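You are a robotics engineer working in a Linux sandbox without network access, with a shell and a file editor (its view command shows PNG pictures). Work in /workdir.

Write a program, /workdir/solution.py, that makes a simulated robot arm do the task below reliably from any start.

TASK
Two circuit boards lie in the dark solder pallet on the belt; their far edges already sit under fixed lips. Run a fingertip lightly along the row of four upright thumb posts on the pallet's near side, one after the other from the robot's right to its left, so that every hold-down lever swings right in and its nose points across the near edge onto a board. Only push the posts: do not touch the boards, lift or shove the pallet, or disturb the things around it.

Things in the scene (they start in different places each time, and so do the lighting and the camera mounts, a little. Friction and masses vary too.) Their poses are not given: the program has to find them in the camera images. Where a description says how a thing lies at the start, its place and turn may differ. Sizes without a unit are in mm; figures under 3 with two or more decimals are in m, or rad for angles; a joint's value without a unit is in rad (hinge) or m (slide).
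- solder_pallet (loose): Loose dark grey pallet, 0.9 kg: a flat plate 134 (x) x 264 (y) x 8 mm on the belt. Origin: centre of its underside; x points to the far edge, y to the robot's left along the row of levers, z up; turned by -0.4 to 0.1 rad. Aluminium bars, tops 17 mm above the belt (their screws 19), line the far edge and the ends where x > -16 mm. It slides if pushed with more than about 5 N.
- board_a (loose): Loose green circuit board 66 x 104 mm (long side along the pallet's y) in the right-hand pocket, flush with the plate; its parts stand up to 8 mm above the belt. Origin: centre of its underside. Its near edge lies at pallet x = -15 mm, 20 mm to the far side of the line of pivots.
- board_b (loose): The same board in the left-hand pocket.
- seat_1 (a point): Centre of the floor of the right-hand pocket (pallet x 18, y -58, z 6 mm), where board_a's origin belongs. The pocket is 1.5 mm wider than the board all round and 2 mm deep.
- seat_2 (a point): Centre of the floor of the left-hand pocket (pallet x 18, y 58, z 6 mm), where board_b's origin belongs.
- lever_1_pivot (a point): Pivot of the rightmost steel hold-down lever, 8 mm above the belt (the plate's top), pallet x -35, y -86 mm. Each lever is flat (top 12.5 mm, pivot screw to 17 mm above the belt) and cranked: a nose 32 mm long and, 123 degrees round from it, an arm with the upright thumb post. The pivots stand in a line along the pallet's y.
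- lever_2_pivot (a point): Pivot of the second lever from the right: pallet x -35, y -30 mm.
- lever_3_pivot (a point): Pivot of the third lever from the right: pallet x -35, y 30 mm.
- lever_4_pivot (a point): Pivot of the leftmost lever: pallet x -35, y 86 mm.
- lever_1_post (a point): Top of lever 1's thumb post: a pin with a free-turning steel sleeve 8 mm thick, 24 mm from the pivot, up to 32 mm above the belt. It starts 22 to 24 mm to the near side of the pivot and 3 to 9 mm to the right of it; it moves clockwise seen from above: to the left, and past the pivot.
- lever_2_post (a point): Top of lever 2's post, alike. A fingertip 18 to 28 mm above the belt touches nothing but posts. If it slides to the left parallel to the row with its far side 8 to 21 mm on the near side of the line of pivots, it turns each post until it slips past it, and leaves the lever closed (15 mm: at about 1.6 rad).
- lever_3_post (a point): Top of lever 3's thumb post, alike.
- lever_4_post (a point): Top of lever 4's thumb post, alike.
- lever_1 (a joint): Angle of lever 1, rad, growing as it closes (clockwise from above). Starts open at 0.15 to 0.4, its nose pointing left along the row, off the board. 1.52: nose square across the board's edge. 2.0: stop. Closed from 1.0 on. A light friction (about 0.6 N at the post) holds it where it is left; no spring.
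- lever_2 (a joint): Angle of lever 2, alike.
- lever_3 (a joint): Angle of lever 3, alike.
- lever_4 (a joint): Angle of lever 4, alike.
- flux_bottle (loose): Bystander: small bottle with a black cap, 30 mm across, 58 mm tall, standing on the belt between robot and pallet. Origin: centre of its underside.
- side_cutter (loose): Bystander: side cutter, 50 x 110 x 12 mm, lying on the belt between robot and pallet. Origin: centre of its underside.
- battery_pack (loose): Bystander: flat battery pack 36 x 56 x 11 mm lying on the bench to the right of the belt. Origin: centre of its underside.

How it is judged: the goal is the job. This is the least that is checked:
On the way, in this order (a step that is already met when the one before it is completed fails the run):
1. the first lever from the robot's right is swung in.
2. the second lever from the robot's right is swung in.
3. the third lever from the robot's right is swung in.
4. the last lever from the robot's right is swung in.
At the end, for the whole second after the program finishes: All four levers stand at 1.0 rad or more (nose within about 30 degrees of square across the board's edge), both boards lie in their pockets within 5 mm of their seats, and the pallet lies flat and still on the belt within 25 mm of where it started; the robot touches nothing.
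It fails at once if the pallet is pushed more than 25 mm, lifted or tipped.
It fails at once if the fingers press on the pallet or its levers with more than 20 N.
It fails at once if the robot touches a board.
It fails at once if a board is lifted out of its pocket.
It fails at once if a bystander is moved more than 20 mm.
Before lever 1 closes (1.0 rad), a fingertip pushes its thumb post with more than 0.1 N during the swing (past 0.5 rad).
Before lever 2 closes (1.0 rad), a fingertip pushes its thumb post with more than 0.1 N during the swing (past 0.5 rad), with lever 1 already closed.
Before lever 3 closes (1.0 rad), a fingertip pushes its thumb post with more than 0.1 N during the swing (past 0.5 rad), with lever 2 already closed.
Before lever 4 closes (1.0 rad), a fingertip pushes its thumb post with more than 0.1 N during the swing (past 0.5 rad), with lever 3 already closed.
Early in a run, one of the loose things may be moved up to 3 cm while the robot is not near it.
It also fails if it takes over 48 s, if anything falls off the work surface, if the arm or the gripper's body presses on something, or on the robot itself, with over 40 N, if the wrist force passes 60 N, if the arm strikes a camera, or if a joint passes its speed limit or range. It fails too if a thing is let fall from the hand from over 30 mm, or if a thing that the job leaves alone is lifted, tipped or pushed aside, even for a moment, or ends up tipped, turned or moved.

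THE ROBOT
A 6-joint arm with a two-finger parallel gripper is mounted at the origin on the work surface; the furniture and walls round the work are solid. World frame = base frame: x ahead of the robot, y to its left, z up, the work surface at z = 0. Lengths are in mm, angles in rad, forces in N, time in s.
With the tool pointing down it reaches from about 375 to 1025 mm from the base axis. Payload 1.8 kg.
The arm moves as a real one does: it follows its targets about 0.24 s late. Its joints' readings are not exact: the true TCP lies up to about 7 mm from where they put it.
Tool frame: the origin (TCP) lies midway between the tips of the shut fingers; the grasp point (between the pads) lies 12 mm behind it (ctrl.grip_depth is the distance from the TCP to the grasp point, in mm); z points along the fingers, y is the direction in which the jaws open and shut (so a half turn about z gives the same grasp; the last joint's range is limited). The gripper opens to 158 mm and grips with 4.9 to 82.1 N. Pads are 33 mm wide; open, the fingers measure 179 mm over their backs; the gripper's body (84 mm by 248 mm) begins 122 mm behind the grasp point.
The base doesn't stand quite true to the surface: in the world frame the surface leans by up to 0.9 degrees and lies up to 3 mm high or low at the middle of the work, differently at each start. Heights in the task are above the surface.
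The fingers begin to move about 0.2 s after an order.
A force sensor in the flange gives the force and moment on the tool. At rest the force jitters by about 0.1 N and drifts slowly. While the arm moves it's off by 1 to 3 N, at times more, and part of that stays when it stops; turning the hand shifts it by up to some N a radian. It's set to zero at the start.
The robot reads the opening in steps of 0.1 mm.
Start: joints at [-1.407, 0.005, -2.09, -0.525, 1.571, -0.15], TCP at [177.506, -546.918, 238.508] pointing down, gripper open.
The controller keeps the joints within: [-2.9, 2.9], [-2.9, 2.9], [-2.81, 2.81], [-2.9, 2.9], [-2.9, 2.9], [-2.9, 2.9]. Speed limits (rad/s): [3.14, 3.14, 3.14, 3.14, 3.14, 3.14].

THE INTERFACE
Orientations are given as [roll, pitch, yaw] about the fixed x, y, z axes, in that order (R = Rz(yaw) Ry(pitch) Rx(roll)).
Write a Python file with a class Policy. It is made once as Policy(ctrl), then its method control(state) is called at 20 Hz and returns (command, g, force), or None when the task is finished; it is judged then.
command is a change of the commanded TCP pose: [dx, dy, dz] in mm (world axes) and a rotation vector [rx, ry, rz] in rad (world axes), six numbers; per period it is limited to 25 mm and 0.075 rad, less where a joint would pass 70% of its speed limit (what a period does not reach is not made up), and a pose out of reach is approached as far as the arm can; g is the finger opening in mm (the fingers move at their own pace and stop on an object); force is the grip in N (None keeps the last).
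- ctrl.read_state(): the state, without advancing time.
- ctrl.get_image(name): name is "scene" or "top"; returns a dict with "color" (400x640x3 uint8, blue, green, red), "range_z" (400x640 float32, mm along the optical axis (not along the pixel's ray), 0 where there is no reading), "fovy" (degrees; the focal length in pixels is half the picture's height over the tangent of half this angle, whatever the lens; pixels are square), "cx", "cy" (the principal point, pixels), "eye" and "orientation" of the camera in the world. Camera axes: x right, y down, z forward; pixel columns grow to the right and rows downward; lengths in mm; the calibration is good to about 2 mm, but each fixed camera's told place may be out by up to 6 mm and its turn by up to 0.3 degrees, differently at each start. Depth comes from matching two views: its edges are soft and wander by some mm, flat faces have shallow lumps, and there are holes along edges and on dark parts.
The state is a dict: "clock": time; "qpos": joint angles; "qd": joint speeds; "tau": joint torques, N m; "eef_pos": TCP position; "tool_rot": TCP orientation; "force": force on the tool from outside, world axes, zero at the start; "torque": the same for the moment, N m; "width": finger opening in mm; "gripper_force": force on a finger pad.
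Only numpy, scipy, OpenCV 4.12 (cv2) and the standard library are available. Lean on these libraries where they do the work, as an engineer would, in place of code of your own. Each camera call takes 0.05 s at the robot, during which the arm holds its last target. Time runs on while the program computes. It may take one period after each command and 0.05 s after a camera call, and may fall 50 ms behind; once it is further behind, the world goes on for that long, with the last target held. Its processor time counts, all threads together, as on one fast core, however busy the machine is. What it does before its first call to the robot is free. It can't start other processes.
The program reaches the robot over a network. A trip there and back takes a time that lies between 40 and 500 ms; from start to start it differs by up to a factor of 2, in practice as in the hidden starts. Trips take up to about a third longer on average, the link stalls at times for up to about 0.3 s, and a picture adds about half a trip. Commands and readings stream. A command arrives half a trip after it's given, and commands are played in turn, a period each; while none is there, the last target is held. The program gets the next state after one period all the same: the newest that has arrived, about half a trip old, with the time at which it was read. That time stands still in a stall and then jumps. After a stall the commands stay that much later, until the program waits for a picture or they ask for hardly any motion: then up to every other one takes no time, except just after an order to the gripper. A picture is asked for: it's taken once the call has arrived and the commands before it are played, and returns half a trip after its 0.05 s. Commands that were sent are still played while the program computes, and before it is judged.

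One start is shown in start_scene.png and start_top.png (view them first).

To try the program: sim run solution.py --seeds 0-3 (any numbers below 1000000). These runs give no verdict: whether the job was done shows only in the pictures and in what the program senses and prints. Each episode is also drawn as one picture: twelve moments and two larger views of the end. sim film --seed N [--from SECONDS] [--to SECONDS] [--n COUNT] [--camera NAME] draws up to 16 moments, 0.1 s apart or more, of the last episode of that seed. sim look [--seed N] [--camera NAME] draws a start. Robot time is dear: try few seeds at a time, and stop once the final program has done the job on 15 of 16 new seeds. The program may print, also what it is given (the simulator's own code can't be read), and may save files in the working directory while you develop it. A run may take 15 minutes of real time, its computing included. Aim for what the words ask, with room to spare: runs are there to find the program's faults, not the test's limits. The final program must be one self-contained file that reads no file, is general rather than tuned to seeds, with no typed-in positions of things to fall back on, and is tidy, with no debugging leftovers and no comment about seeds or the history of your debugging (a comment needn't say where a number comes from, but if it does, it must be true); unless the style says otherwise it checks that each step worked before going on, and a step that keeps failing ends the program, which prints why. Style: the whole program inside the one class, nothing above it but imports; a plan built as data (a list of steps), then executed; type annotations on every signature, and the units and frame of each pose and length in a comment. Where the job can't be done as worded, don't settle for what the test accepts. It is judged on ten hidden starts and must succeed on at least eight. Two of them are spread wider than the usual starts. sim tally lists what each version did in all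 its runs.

View /workdir/start_scene.png

View /workdir/start_top.png

```bash
cd /workdir; ls -la; sim --help; sim run --help; sim look --help; sim film --help; python3 -c "import matplotlib; print(matplotlib.__version__)"; nproc
```

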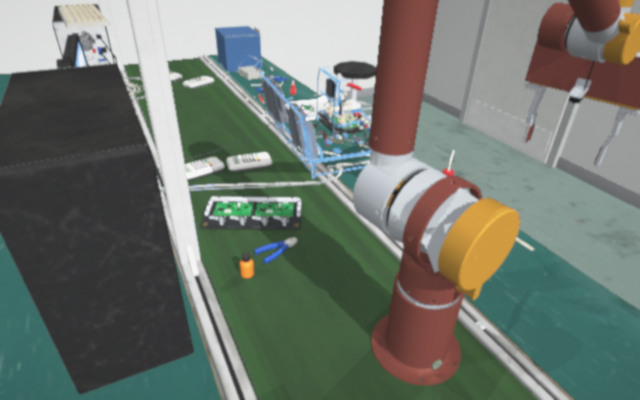

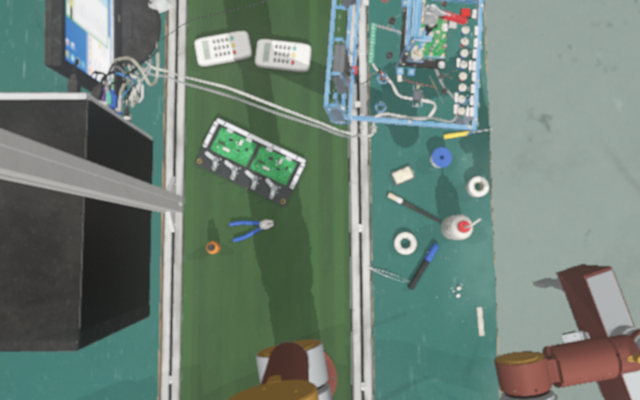

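```text
total 580
drwxr-xr-x  3 agent agent   4096 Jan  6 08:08 .
drwxr-xr-x 23 root  root    4096 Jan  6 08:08 ..
drwxr-xr-x  2 agent agent   4096 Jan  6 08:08 pics
-rw-r--r--  1 agent agent 275617 Jan  1  1970 start_scene.png
-rw-r--r--  1 agent agent 300439 Jan  1  1970 start_top.png
usage: sim [-h] {run,look,film,tally} ...

positional arguments:
  {run,look,film,tally}

options:
  -h, --help            show this help message and exit
usage: sim run [-h] [--seeds SEEDS] [--film] program

positional arguments:
  program

options:
  -h, --help     show this help message and exit
  --seeds SEEDS
  --film
usage: sim look [-h] [--seed SEED] [--camera CAMERA]

options:
  -h, --help       show this help message and exit
  --seed SEED
  --camera CAMERA
usage: sim film [-h] [--seed SEED] [--from START] [--to STOP] [--n N]
                [--camera CAMERA]

options:
  -h, --help       show this help message and exit
  --seed SEED
  --from START
  --to STOP
  --n N
  --camera CAMERA
4
Traceback (most recent call last):
  File "<string>", line 1, in <module>
    import matplotlib; print(matplotlib.__version__)
    ^^^^^^^^^^^^^^^^^
ModuleNotFoundError: No module named 'matplotlib'
```

```bash
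cd /workdir; mkdir -p data; cat > probe.py <<'E'
import numpy as np, pickle, time, os
class Policy:
    def __init__(s, ctrl):
        s.c=ctrl
        d={'state':ctrl.read_state()}
        print(d['state'], [a for a in dir(ctrl) if not a.startswith('_')], ctrl.grip_depth)
        for n in ('top','scene'):
            d[n]=[]
            for i in range(3):
                d[n].append(ctrl.get_image(n)); print(ctrl.read_state()['clock'])
            print({k:v for k,v in d[n][0].items() if k not in('color','range_z')})
        k=len(os.listdir('/workdir/data'))
        pickle.dump(d,open(f'/workdir/data/p{k}_{os.getpid()}.pkl','wb'))
    def control(s,st): return None
E
sim run probe.py --seeds 0-3; ls data pics
```

```text
seed 0: ran (2.63 s)
  peaks (forces smoothed over 0.04 s; joint_speed as a share of its limit): {'wrist_N': 0.1, 'joint_speed': 0.0}
  printed:
    {'clock': 0.0, 'qpos': array([-1.40745601,  0.00551124, -2.09047557, -0.51833752,  1.57083724,
           -0.15053698]), 'qd': array([-0.00171711, -0.00088648, -0.00135087, -0.00139811, -0.00606722,
           -0.0001199 ]), 'tau': array([-8.20433963e-02, -3.77750984e+01,  3.10187081e+01, -5.54581901e+00,
           -1.35581176e-02,  1.71034797e-02]), 'eef_pos': array([ 177.19465331, -544.80614487,  237.07719246]), 'tool_rot': array([-3.14052445,  0.00676932, -1.25691555]), 'force': array([0., 0., 0.]), 'torque': array([-7.20445265e-05, -1.01368950e-03,  6.13191323e-04]), 'gripper_force': 0.0, 'width': 157.89000000000001} ['MotionError', 'get_image', 'grip_depth', 'read_state'] 11.5
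    0.1583
    0.375
    0.5917
    {'fovy': 41.69543984637511, 'cx': 308.76772077041903, 'cy': 191.2531128444487, 'eye': array([ 339.05297994,   -8.29069134, 1361.18435232]), 'orientation': array([-3.02885266,  0.00644531, -1.56814038])}
    0.8083
    1.025
    1.2583
    {'fovy': 50.94557968095726, 'cx': 319.5813200063464, 'cy': 200.06455693644594, 'eye': array([-381.08689657,  387.82942038,  654.85426632]), 'orientation': array([-2.14498221,  0.03197717, -2.05738578])}
seed 1: ran (2.55 s)
  peaks (forces smoothed over 0.04 s; joint_speed as a share of its limit): {'wrist_N': 0.69, 'joint_speed': 0.0}
  printed:
    {'clock': 0.0, 'qpos': array([-1.40759624,  0.00560685, -2.09970117, -0.51874892,  1.57073612,
           -0.15049269]), 'qd': array([-0.00531377,  0.00781613, -0.0098192 ,  0.00568538, -0.00250917,
            0.00242513]), 'tau': array([  0.34210082, -38.54326874,  23.49223262,  -5.35691676,
             0.06188221,   0.04005938]), 'eef_pos': array([ 176.32581582, -540.20854187,  231.92377013]), 'tool_rot': array([-3.13928875,  0.01559363, -1.25708511]), 'force': array([0., 0., 0.]), 'torque': array([0.01174924, 0.00783237, 0.00442724]), 'gripper_force': 0.0, 'width': 157.89000000000001} ['MotionError', 'get_image', 'grip_depth', 'read_state'] 11.5
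    0.15
    0.3417
    0.5667
    {'fovy': 41.69543984637511, 'cx': 308.76772077041903, 'cy': 191.2531128444487, 'eye': array([ 355.30031022,   -6.50461029, 1355.35936954]), 'orientation': array([-3.06552508, -0.00599534, -1.5899755 ])}
    0.7917
    0.975
    1.2
    {'fovy': 50.94557968095726, 'cx': 319.5813200063464, 'cy': 200.06455693644594, 'eye': array([-356.93520857,  412.20479668,  661.15567693]), 'orientation': array([-2.14818105e+00, -1.00045832e-03, -2.01945942e+00])}
seed 2: ran (2.41 s)
  peaks (forces smoothed over 0.04 s; joint_speed as a share of its limit): {'wrist_N': 0.26, 'joint_speed': 0.0}
  printed:
    {'clock': 0.0, 'qpos': array([-1.40732031,  0.01044575, -2.09053557, -0.5183688 ,  1.57093324,
           -0.15048017]), 'qd': array([-0.00403057, -0.00101252,  0.00377202,  0.00161671, -0.00413383,
           -0.00179146]), 'tau': array([-1.80207581e-01, -2.44873408e+01,  3.08172758e+01, -5.51257225e+00,
           -1.61422481e-02, -3.08931162e-02]), 'eef_pos': array([ 177.23902232, -544.42282375,  234.25573294]), 'tool_rot': array([-3.13968581,  0.01166213, -1.25682983]), 'force': array([0., 0., 0.]), 'torque': array([-0.00018036,  0.00170691,  0.00128717]), 'gripper_force': 0.0, 'width': 157.89000000000001} ['MotionError', 'get_image', 'grip_depth', 'read_state'] 11.5
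    0.2167
    0.4
    0.575
    {'fovy': 41.69543984637511, 'cx': 308.76772077041903, 'cy': 191.2531128444487, 'eye': array([ 321.099663  ,  -29.52713121, 1381.67987044]), 'orientation': array([-3.02979533,  0.016506  , -1.60007659])}
    0.7417
    0.9
    1.0667
    {'fovy': 50.94557968095726, 'cx': 319.5813200063464, 'cy': 200.06455693644594, 'eye': array([-387.65854009,  386.1371305 ,  658.49459371]), 'orientation': array([-2.14603344,  0.00988442, -2.02900544])}
seed 3: ran (2.47 s)
  peaks (forces smoothed over 0.04 s; joint_speed as a share of its limit): {'wrist_N': 2.48, 'joint_speed': 0.01}
  printed:
    {'clock': 0.0, 'qpos': array([-1.4072641 ,  0.01009683, -2.09943656, -0.5190801 ,  1.57106813,
           -0.15050212]), 'qd': array([-0.00577418,  0.01818227, -0.02992991,  0.0250891 , -0.00606836,
           -0.00111498]), 'tau': array([-3.96399126e-01, -2.45767826e+01,  2.38536577e+01, -5.29266944e+00,
           -1.89555162e-02, -6.33046453e-03]), 'eef_pos': array([ 176.5908991 , -540.04656421,  229.61414376]), 'tool_rot': array([-3.13837629,  0.01939398, -1.25673347]), 'force': array([0., 0., 0.]), 'torque': array([-0.00924952,  0.00144873,  0.00705114]), 'gripper_force': 0.0, 'width': 157.89000000000001} ['MotionError', 'get_image', 'grip_depth', 'read_state'] 11.5
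    0.1417
    0.35
    0.5333
    {'fovy': 41.69543984637511, 'cx': 308.76772077041903, 'cy': 191.2531128444487, 'eye': array([ 319.51753107,  -21.50772813, 1373.10742259]), 'orientation': array([-3.03084561,  0.00827309, -1.58317635])}
    0.725
    0.925
    1.125
    {'fovy': 50.94557968095726, 'cx': 319.5813200063464, 'cy': 200.06455693644594, 'eye': array([-386.10902214,  401.8322326 ,  648.08399154]), 'orientation': array([-2.12699036, -0.01117417, -2.00399617])}
4 run
data:
p0_877.pkl
p1_874.pkl
p2_875.pkl
p3_872.pkl

pics:
```

```bash
cd /workdir; cat > v.py <<'E'
import pickle,glob,cv2,numpy as np
from scipy.spatial.transform import Rotation as Ro
def cloud(im):
    f=200/np.tan(np.radians(im['fovy'])/2);v,u=np.mgrid[:400,:640];z=im['range_z']
    p=np.stack([(u-im['cx'])/f*z,(v-im['cy'])/f*z,z],-1)
    return p@Ro.from_euler('xyz',im['orientation']).as_matrix().T+im['eye']
if __name__=='__main__':
  rows=[]
  for fn in sorted(glob.glob('data/p*.pkl')):
    d=pickle.load(open(fn,'rb'));im=d['top'][0];P=cloud(im)
    c=im['color'][90:280,170:360]
    h=np.clip((P[90:280,170:360,2]+15)*4,0,255).astype(np.uint8);h=cv2.applyColorMap(h,cv2.COLORMAP_JET);h[im['range_z'][90:280,170:360]==0]=0
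    s=d['scene'][0]['color'][130:320,160:350]
    rows.append(cv2.resize(np.hstack([c,h,s]),None,fx=3.5,fy=3.5,interpolation=cv2.INTER_CUBIC))
  cv2.imwrite('a.png',np.vstack(rows[:2]));cv2.imwrite('b.png',np.vstack(rows[2:]))
E
python3 v.py
```

View /workdir/a.png

View /workdir/b.png

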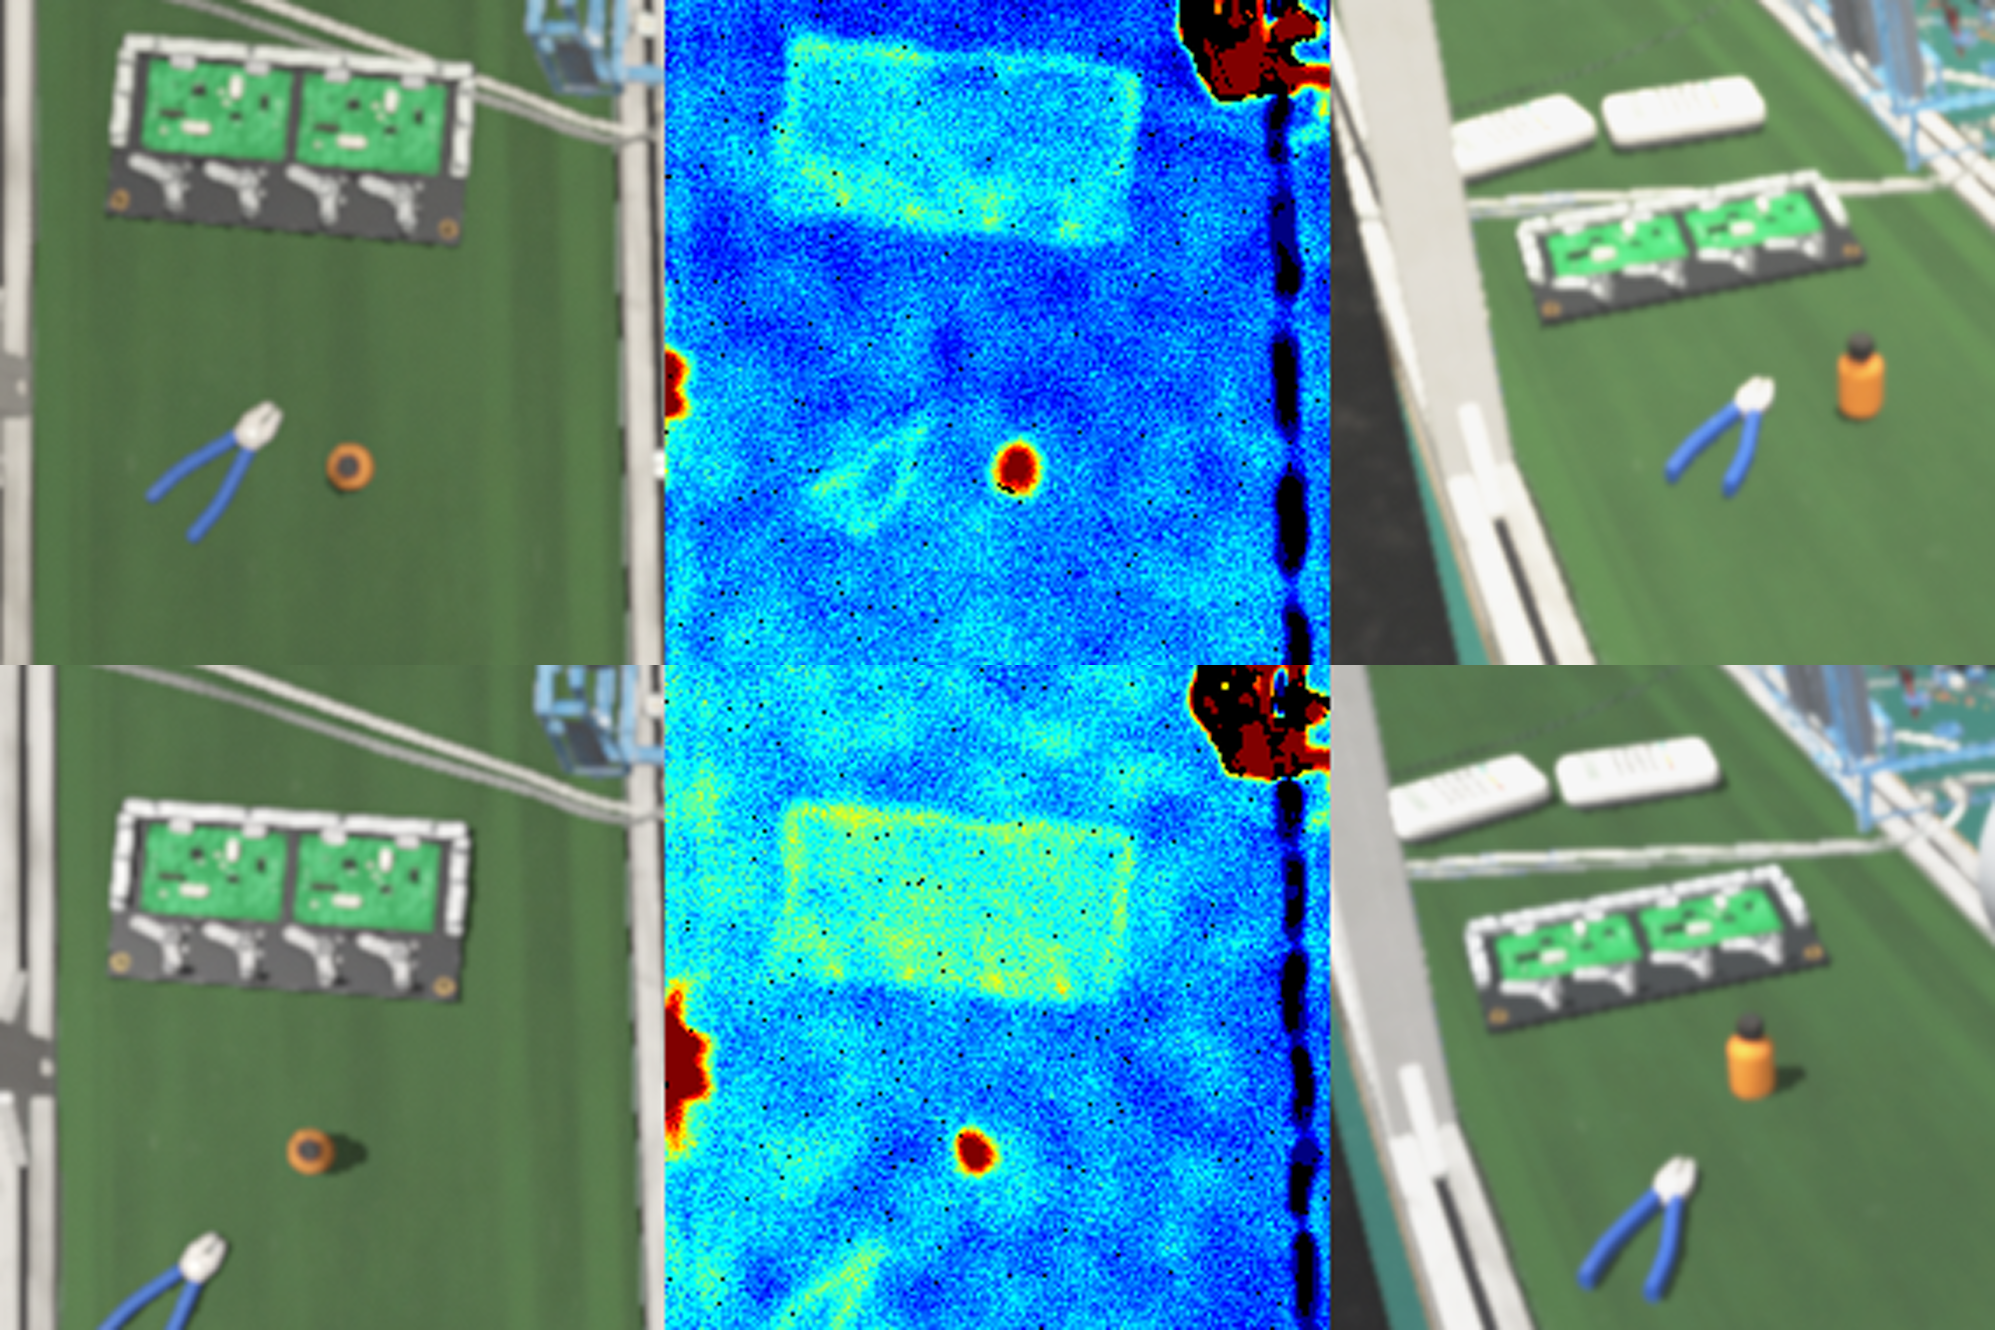

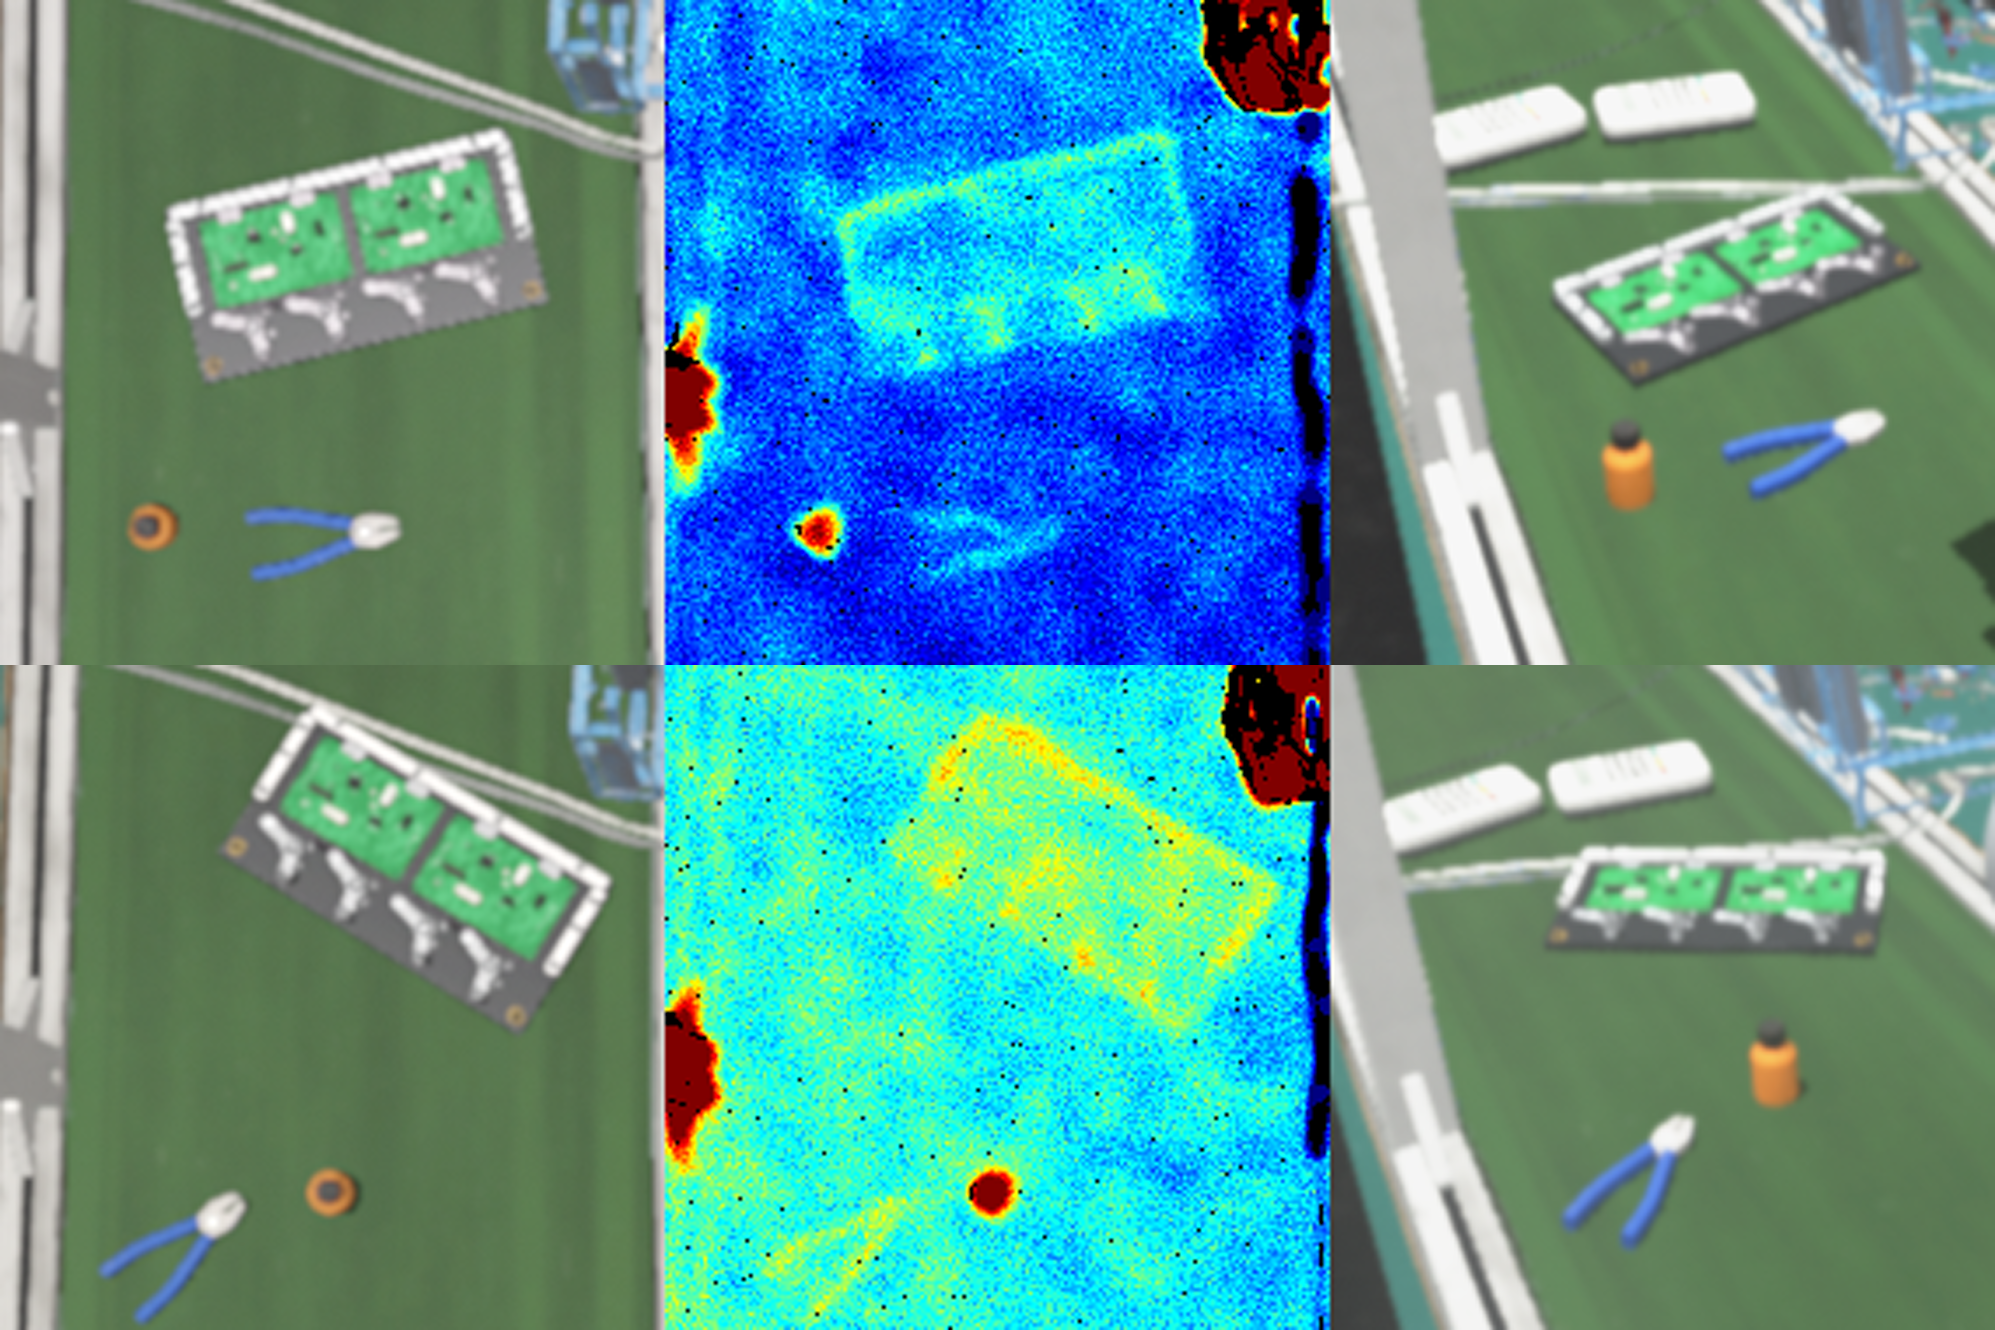

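```bash
cd /workdir; cat > v2.py <<'E'
from v import *
def proj(im,P):
    f=200/np.tan(np.radians(im['fovy'])/2)
    q=(P-im['eye'])@Ro.from_euler('xyz',im['orientation']).as_matrix()
    return np.stack([q[...,0]/q[...,2]*f+im['cx'],q[...,1]/q[...,2]*f+im['cy']],-1)
def rect(im,col,pose,z,s=4,X=90,Y=150):
    xs,ys=np.meshgrid(np.arange(X,-X,-1/s),np.arange(Y,-Y,-1/s),indexing='ij')
    c,sn=np.cos(pose[2]),np.sin(pose[2])
    P=np.stack([pose[0]+c*xs-sn*ys,pose[1]+sn*xs+c*ys,z+0*xs],-1)
    uv=proj(im,P).astype(np.float32)
    return cv2.remap(col,uv[...,0],uv[...,1],cv2.INTER_CUBIC)
if __name__=='__main__':
  out=[]
  H=np.zeros((700,800),np.float32)
  for fn in sorted(glob.glob('data/p*.pkl')):
    d=pickle.load(open(fn,'rb'))
    row=[]
    for cam in ('top','scene'):
      im=d[cam][0];P=cloud(im)
      col=np.mean([i['color'] for i in d[cam]],0).astype(np.float32)
      ok=im['range_z']>0
      i=(600-P[...,0]/2).astype(int);j=(400-P[...,1]/2).astype(int);k=ok&(i>=0)&(i<700)&(j>=0)&(j<800)
      if fn.startswith('data/p0'): np.maximum.at(H,(i[k],j[k]),P[...,2][k])
      belt=ok&(P[...,0]>350)&(P[...,0]<850)&(abs(P[...,1]-70)<190)&(abs(P[...,2])<40)
      Q=P[belt];A=np.c_[Q[:,0]-600,Q[:,1]-50,np.ones(len(Q))];w=np.ones(len(Q),bool)
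      for _ in range(5):
        co=np.linalg.lstsq(A[w],Q[w,2],rcond=None)[0];r=Q[:,2]-A@co;w=abs(r)<2*r[w].std()
      g=col[...,1]-np.maximum(col[...,0],col[...,2])
      m=belt&(g>40)&(col[...,1]>150)
      B=P[m][:,:2];c=B.mean(0);e=np.linalg.eigh(np.cov(B.T))[1][:,0];e*=np.sign(e[0])
      pose=np.r_[c-18*e,np.arctan2(e[1],e[0])]
      print(fn,cam,co.round(4),r[w].std(),pose.round(3), 'noise',np.std(d[cam][0]['color'].astype(float)-d[cam][1]['color'])/1.41, np.median(abs(d[cam][0]['range_z']-d[cam][1]['range_z'])[belt]))
      row.append(rect(im,col,pose,co[2]+8,3))
    out.append(np.hstack(row))
  cv2.imwrite('a.png',np.vstack(out))
  h=cv2.applyColorMap(np.clip(cv2.dilate(H,np.ones((3,3)))/400*255,0,255).astype(np.uint8),cv2.COLORMAP_JET)
  for x in range(0,1200,200): cv2.line(h,(0,600-x//2),(800,600-x//2),(255,255,255));cv2.putText(h,str(x),(0,600-x//2),0,.5,(255,255,255))
  for y in range(-600,800,200): cv2.line(h,(400-y//2,0),(400-y//2,700),(255,255,255));cv2.putText(h,str(y),(400-y//2,690),0,.5,(255,255,255))
  cv2.imwrite('b.png',h)
E
python3 v2.py
```

View /workdir/a.png

View /workdir/b.png

```text
data/p0_877.pkl top [-0.0099  0.0083 -0.3932] 3.890104833883064 [ 6.1984e+02  1.2454e+02 -1.0800e-01] noise 0.655188149117842 3.0600586
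data/p0_877.pkl scene [-0.0064  0.0099 -5.2167] 2.9084789547931944 [ 6.14437e+02  8.73260e+01 -5.45000e-01] noise 0.42201643305786485 3.0341797
data/p1_874.pkl top [0.0071 0.0171 4.7371] 3.8028370793450854 [ 5.69905e+02  1.36368e+02 -1.05000e-01] noise 0.6842996677668851 3.1009521
data/p1_874.pkl scene [ 1.4000e-03  3.1100e-02 -4.5976e+00] 3.4834855311512842 [ 5.63982e+02  1.42425e+02 -9.20000e-02] noise 0.41527747548190835 3.0076904
data/p2_875.pkl top [0.012  0.0017 1.2734] 3.6534230943915533 [5.47574e+02 8.51900e+01 2.11000e-01] noise 0.7193690549030097 3.0861816
data/p2_875.pkl scene [ 0.0146  0.0066 -0.2067] 3.0048703257330818 [5.50659e+02 9.62260e+01 2.03000e-01] noise 0.43944443894929475 3.1166992
data/p3_872.pkl top [-0.00000e+00  7.90000e-03  1.06347e+01] 3.6592012051456155 [ 6.04511e+02  5.51910e+01 -5.48000e-01] noise 0.6034236895607333 3.1070557
data/p3_872.pkl scene [2.1000e-03 8.2000e-03 2.1255e+00] 2.511054425830815 [ 5.97455e+02  4.95760e+01 -5.63000e-01] noise 0.4003822625358488 2.9586182
[ WARN:0@3.943] global loadsave.cpp:1063 imwrite_ Unsupported depth image for selected encoder is fallbacked to CV_8U.
```

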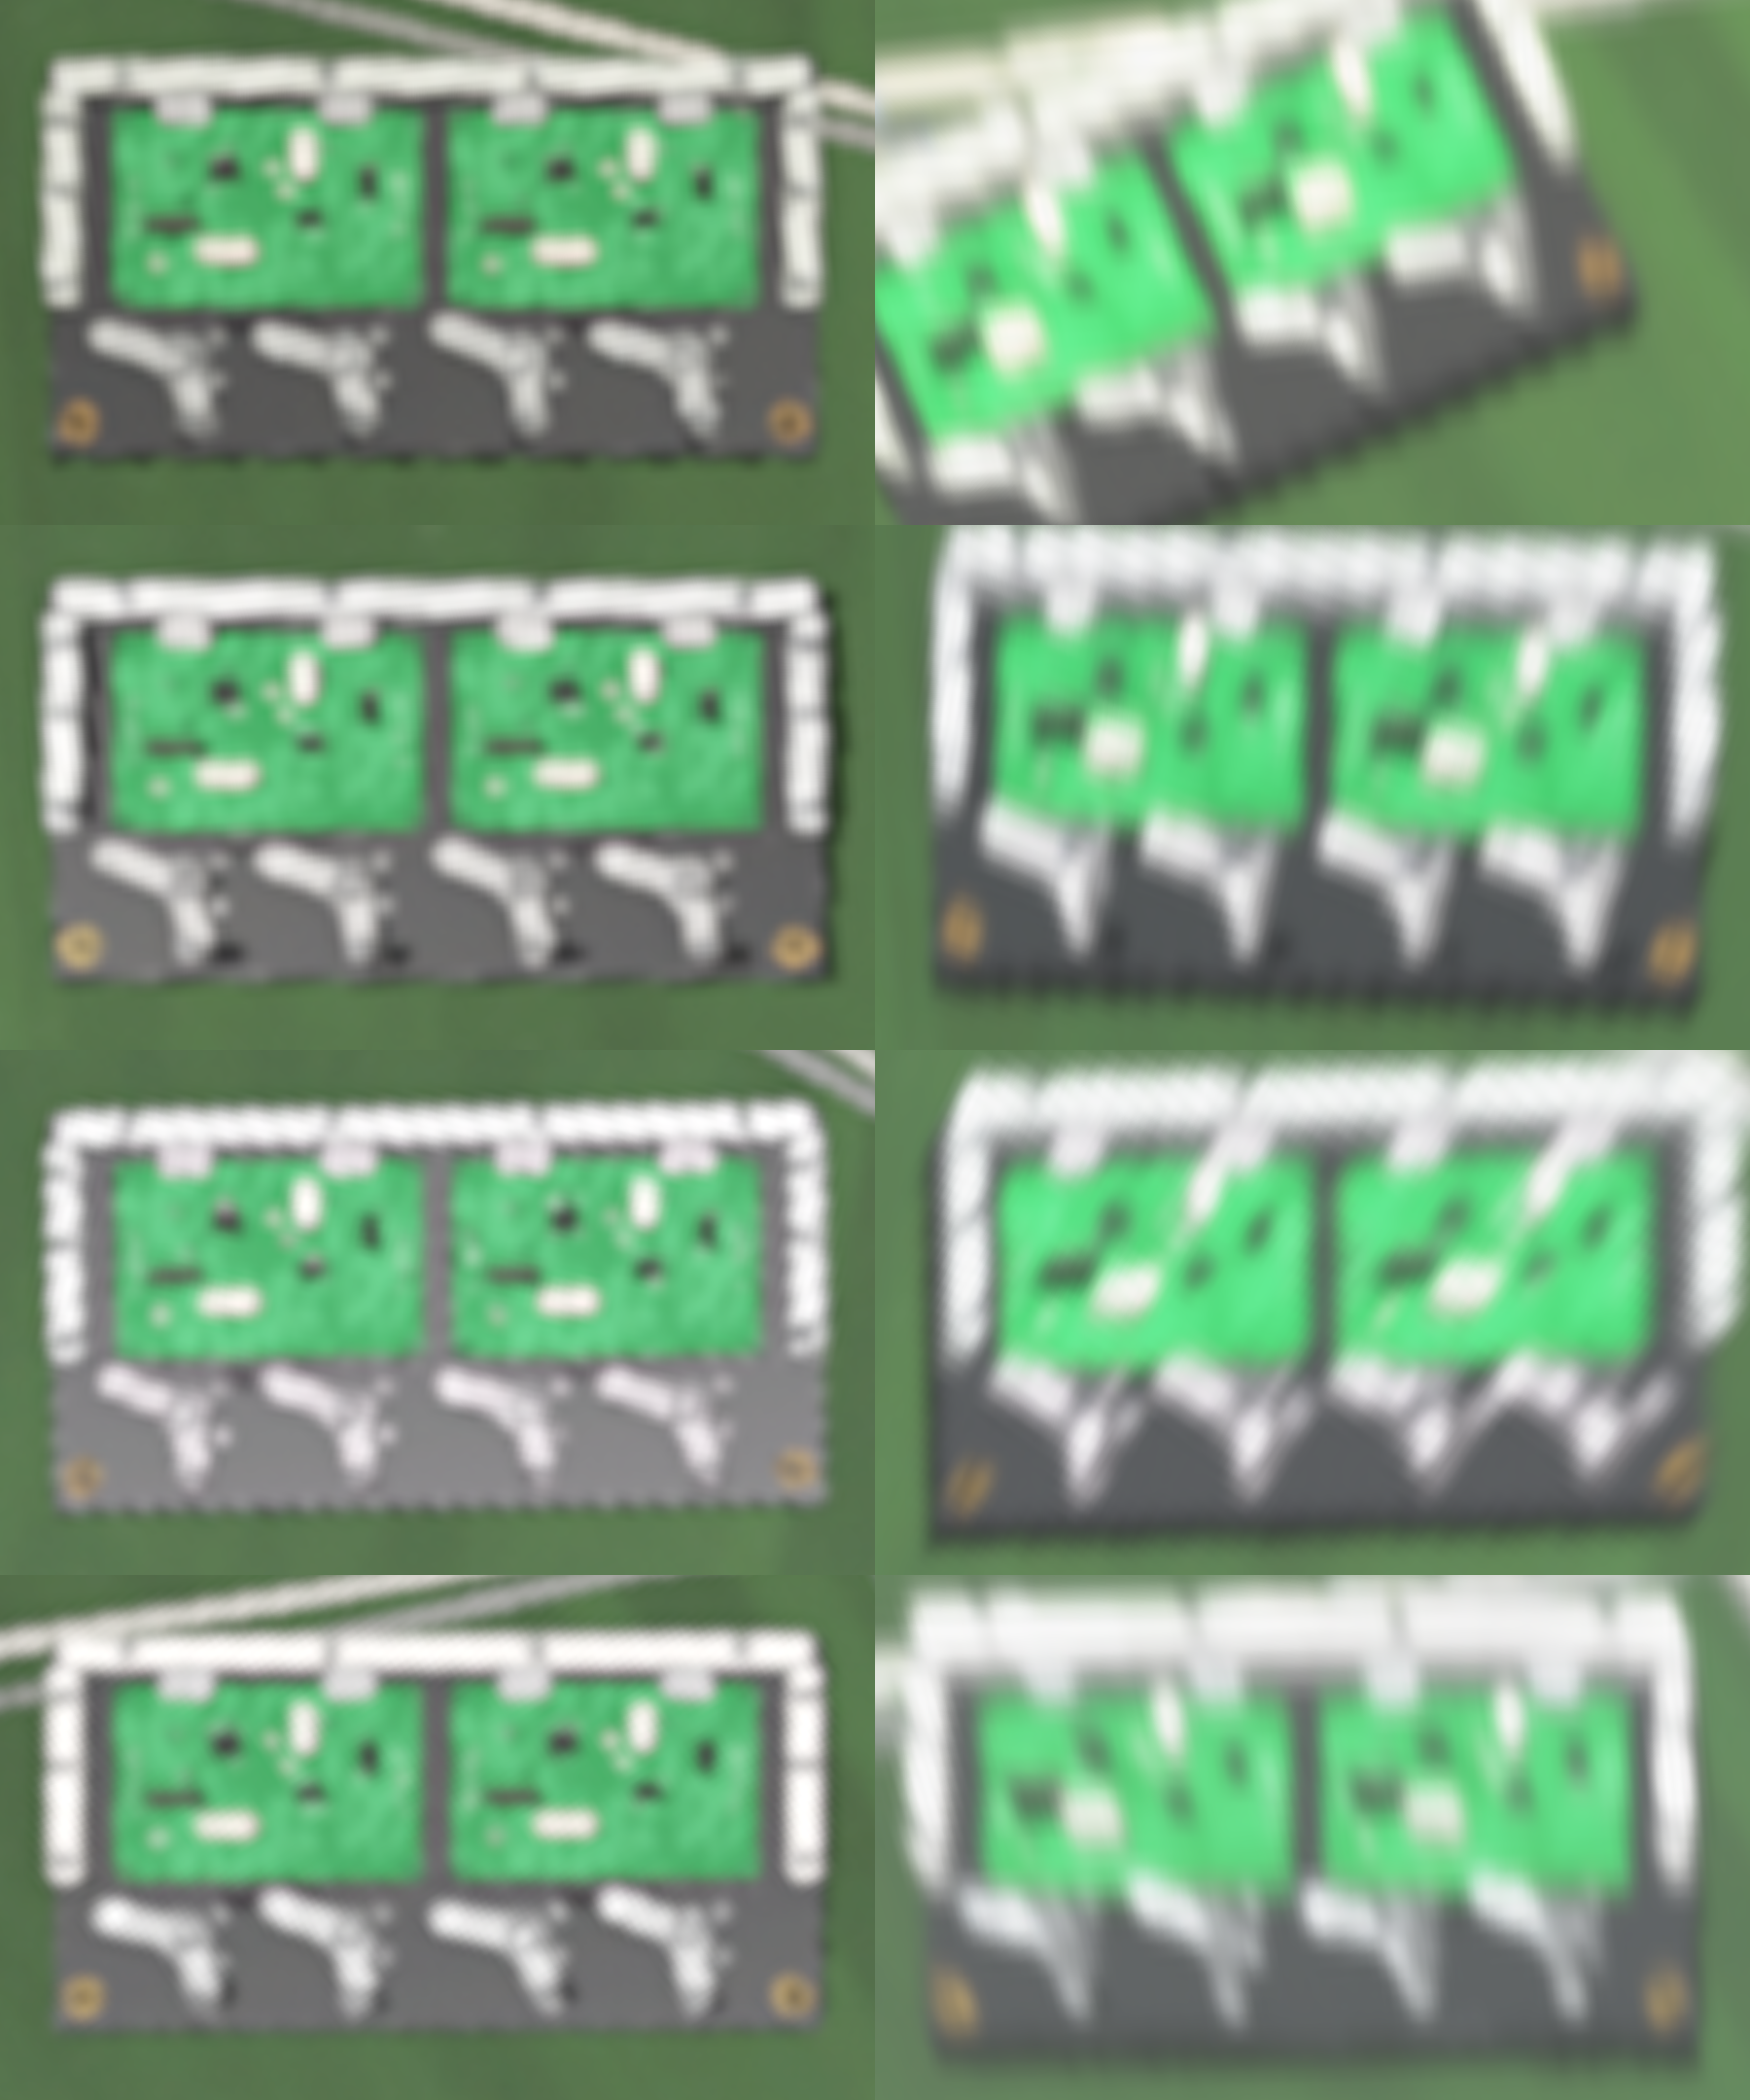

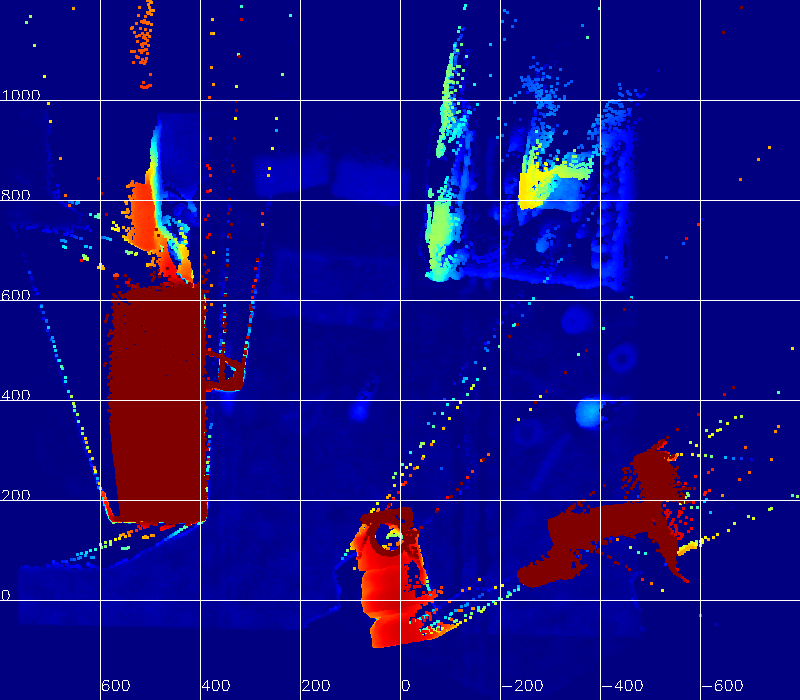

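```bash
cd /workdir; cat > probe2.py <<'E'
import numpy as np, pickle, os
from scipy.spatial.transform import Rotation as Ro
def R(yaw,rx=0,ry=0): return Ro.from_euler('xy',[rx,ry])*Ro.from_euler('xyz',[np.pi,0,yaw])
class Policy:
    def __init__(s, ctrl):
        s.c=ctrl; s.st=ctrl.read_state(); s.p=s.st['eef_pos'].copy(); s.r=Ro.from_euler('xyz',s.st['tool_rot']); s.g=0; s.log=[]; s.ims=[]
        s.gen=s.run()
    def move(s,p,r,T):
        p0,r0=s.p.copy(),s.r; dv=(r*r0.inv()).as_rotvec(); n=int(T*20); l=0
        for i in range(1,n+1):
            t=i/n; a=t*t*(3-2*t); s.p=p0+(np.array(p)-p0)*a
            yield np.r_[(np.array(p)-p0)*(a-l),dv*(a-l)]; l=a
        s.r=r
    def wait(s,T):
        for i in range(int(T*20)): yield np.zeros(6)
    def snap(s):
        yield from s.wait(.7)
        s.ims.append(dict(top=s.c.get_image('top'),scene=s.c.get_image('scene'),state=s.c.read_state(),p=s.p.copy(),r=s.r.as_matrix()))
        print(s.st['clock'],s.p,s.ims[-1]['state']['eef_pos'],s.ims[-1]['state']['tool_rot'],s.st['qpos'].round(2),s.st['force'])
    def run(s):
        yield from s.snap()
        yield from s.move([400,-330,330],R(-.7),1.6)
        yield from s.move([480,30,330],R(0),1.6)
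        yield from s.snap()
        yield from s.move([480,30,100],R(0),1.5)
        yield from s.snap()
        yield from s.move([480,30,100],R(-np.pi/2),2)
        yield from s.snap()
        yield from s.move([470,10,30],R(-np.pi/2),1)
        yield from s.snap()
        yield from s.wait(.3)
        f0=s.st['force'].copy()
        for i in range(120):
            if s.st['force'][2]-f0[2]>4: break
            s.p[2]-=.4
            yield np.array([0,0,-.4,0,0,0])
        yield from s.move(s.p+[0,0,25],s.r,.6)
        yield from s.snap()
        yield from s.move([500,30,100],R(0,0,-.4),2)
        yield from s.snap()
        yield from s.move([520,60,100],R(-np.pi/2,.45,0),2)
        yield from s.snap()
        yield from s.move([520,100,500],R(0,1.1,0),3)
        yield from s.snap()
        yield from s.move([520,100,500],R(-np.pi/2,1.1,0),2)
        yield from s.snap()
        pickle.dump((s.log,s.ims),open('/workdir/data/e1.pkl','wb'))
    def control(s,st):
        s.st=st; s.log.append((st,s.p.copy()))
        c=next(s.gen,None)
        return None if c is None else (c,s.g,20)
E
sim run probe2.py --seeds 1 --film; ls pics
```

```text
seed 1: ran (34.95 s)
  peaks (forces smoothed over 0.04 s; joint_speed as a share of its limit): {'wrist_N': 46.6, 'joint_speed': 0.37}
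  printed:
    0.65 [ 176.32581582 -540.20854187  231.92377013] [ 176.29172633 -540.13227961  231.83699455] [-3.139299    0.01580208 -1.25712279] [-1.41  0.01 -2.1  -0.52  1.57 -0.15] [-0.03940363  0.46367879 -0.41183115]
    5.0 [480.  30. 330.] [481.13534562  23.25984405 336.54422211] [ 3.13932465e+00 -1.54645686e-02  7.32810226e-05] [-0.13 -0.32 -2.12 -0.24  1.57 -0.13] [1.02807539 4.06376122 0.11035096]
    7.6417 [480.  30. 100.] [481.25746952  23.30595239 106.66839438] [ 3.13929743e+00 -1.57713198e-02  1.43220407e-04] [-0.13  0.06 -2.47 -0.97  1.57 -0.13] [1.02643052 4.40875807 0.22221341]
    10.7917 [480.  30. 100.] [481.16991028  23.32038546 106.54604823] [ 3.13929562 -0.01556236 -1.5706168 ] [-0.12  0.06 -2.46 -0.95  1.56  1.45] [-0.69075526 -0.09728683  0.05214605]
    12.9333 [470.  10.  30.] [471.23387196   3.26147822  36.63330217] [ 3.13940275 -0.01562742 -1.57071594] [-0.17  0.27 -2.52 -1.22  1.56  1.4 ] [-1.15280102  0.46704851  0.2523637 ]
    19.6167 [470.   10.   17.8] [471.12111408   3.15562351  24.34225933] [ 3.13914396 -0.01593759 -1.5702943 ] [-0.17  0.31 -2.53 -1.27  1.55  1.4 ] [-0.89700713 -0.15450106 -0.48214895]
    22.725 [500.  30. 100.] [501.19958684  23.2414609  106.56856322] [ 3.13919605e+00 -4.15544934e-01  4.74822014e-05] [-0.17  0.35 -2.72 -1.91  1.63 -0.15] [0.18568108 4.79997763 1.14069354]
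    25.8667 [520.  60. 100.] [521.15784307  53.29508972 106.56297852] [ 3.13935119  0.43435469 -1.57059974] [-0.31  0.15 -2.35 -0.79  1.98  1.23] [-1.07544268 -0.56219803 -2.25036292]
    30.025 [520. 100. 500.] [521.15084732  93.29629662 506.51842951] [-2.04384446 -0.00711778 -0.01381436] [-0.49 -0.07 -1.59  0.78  2.48 -0.85] [ 1.09104125  0.8451394  -0.8683561 ]
    33.15 [520. 100. 500.] [521.1895037   93.30838535 506.60253754] [ 3.13967897  1.08444058 -1.57041258] [-0.48 -0.06 -1.57  0.79  2.47  0.72] [-1.21815129 -0.98617618 -4.55922652]
seed 1 drawn, picture: /workdir/pics/film_5_1.png
1 run
film_5_1.png
```

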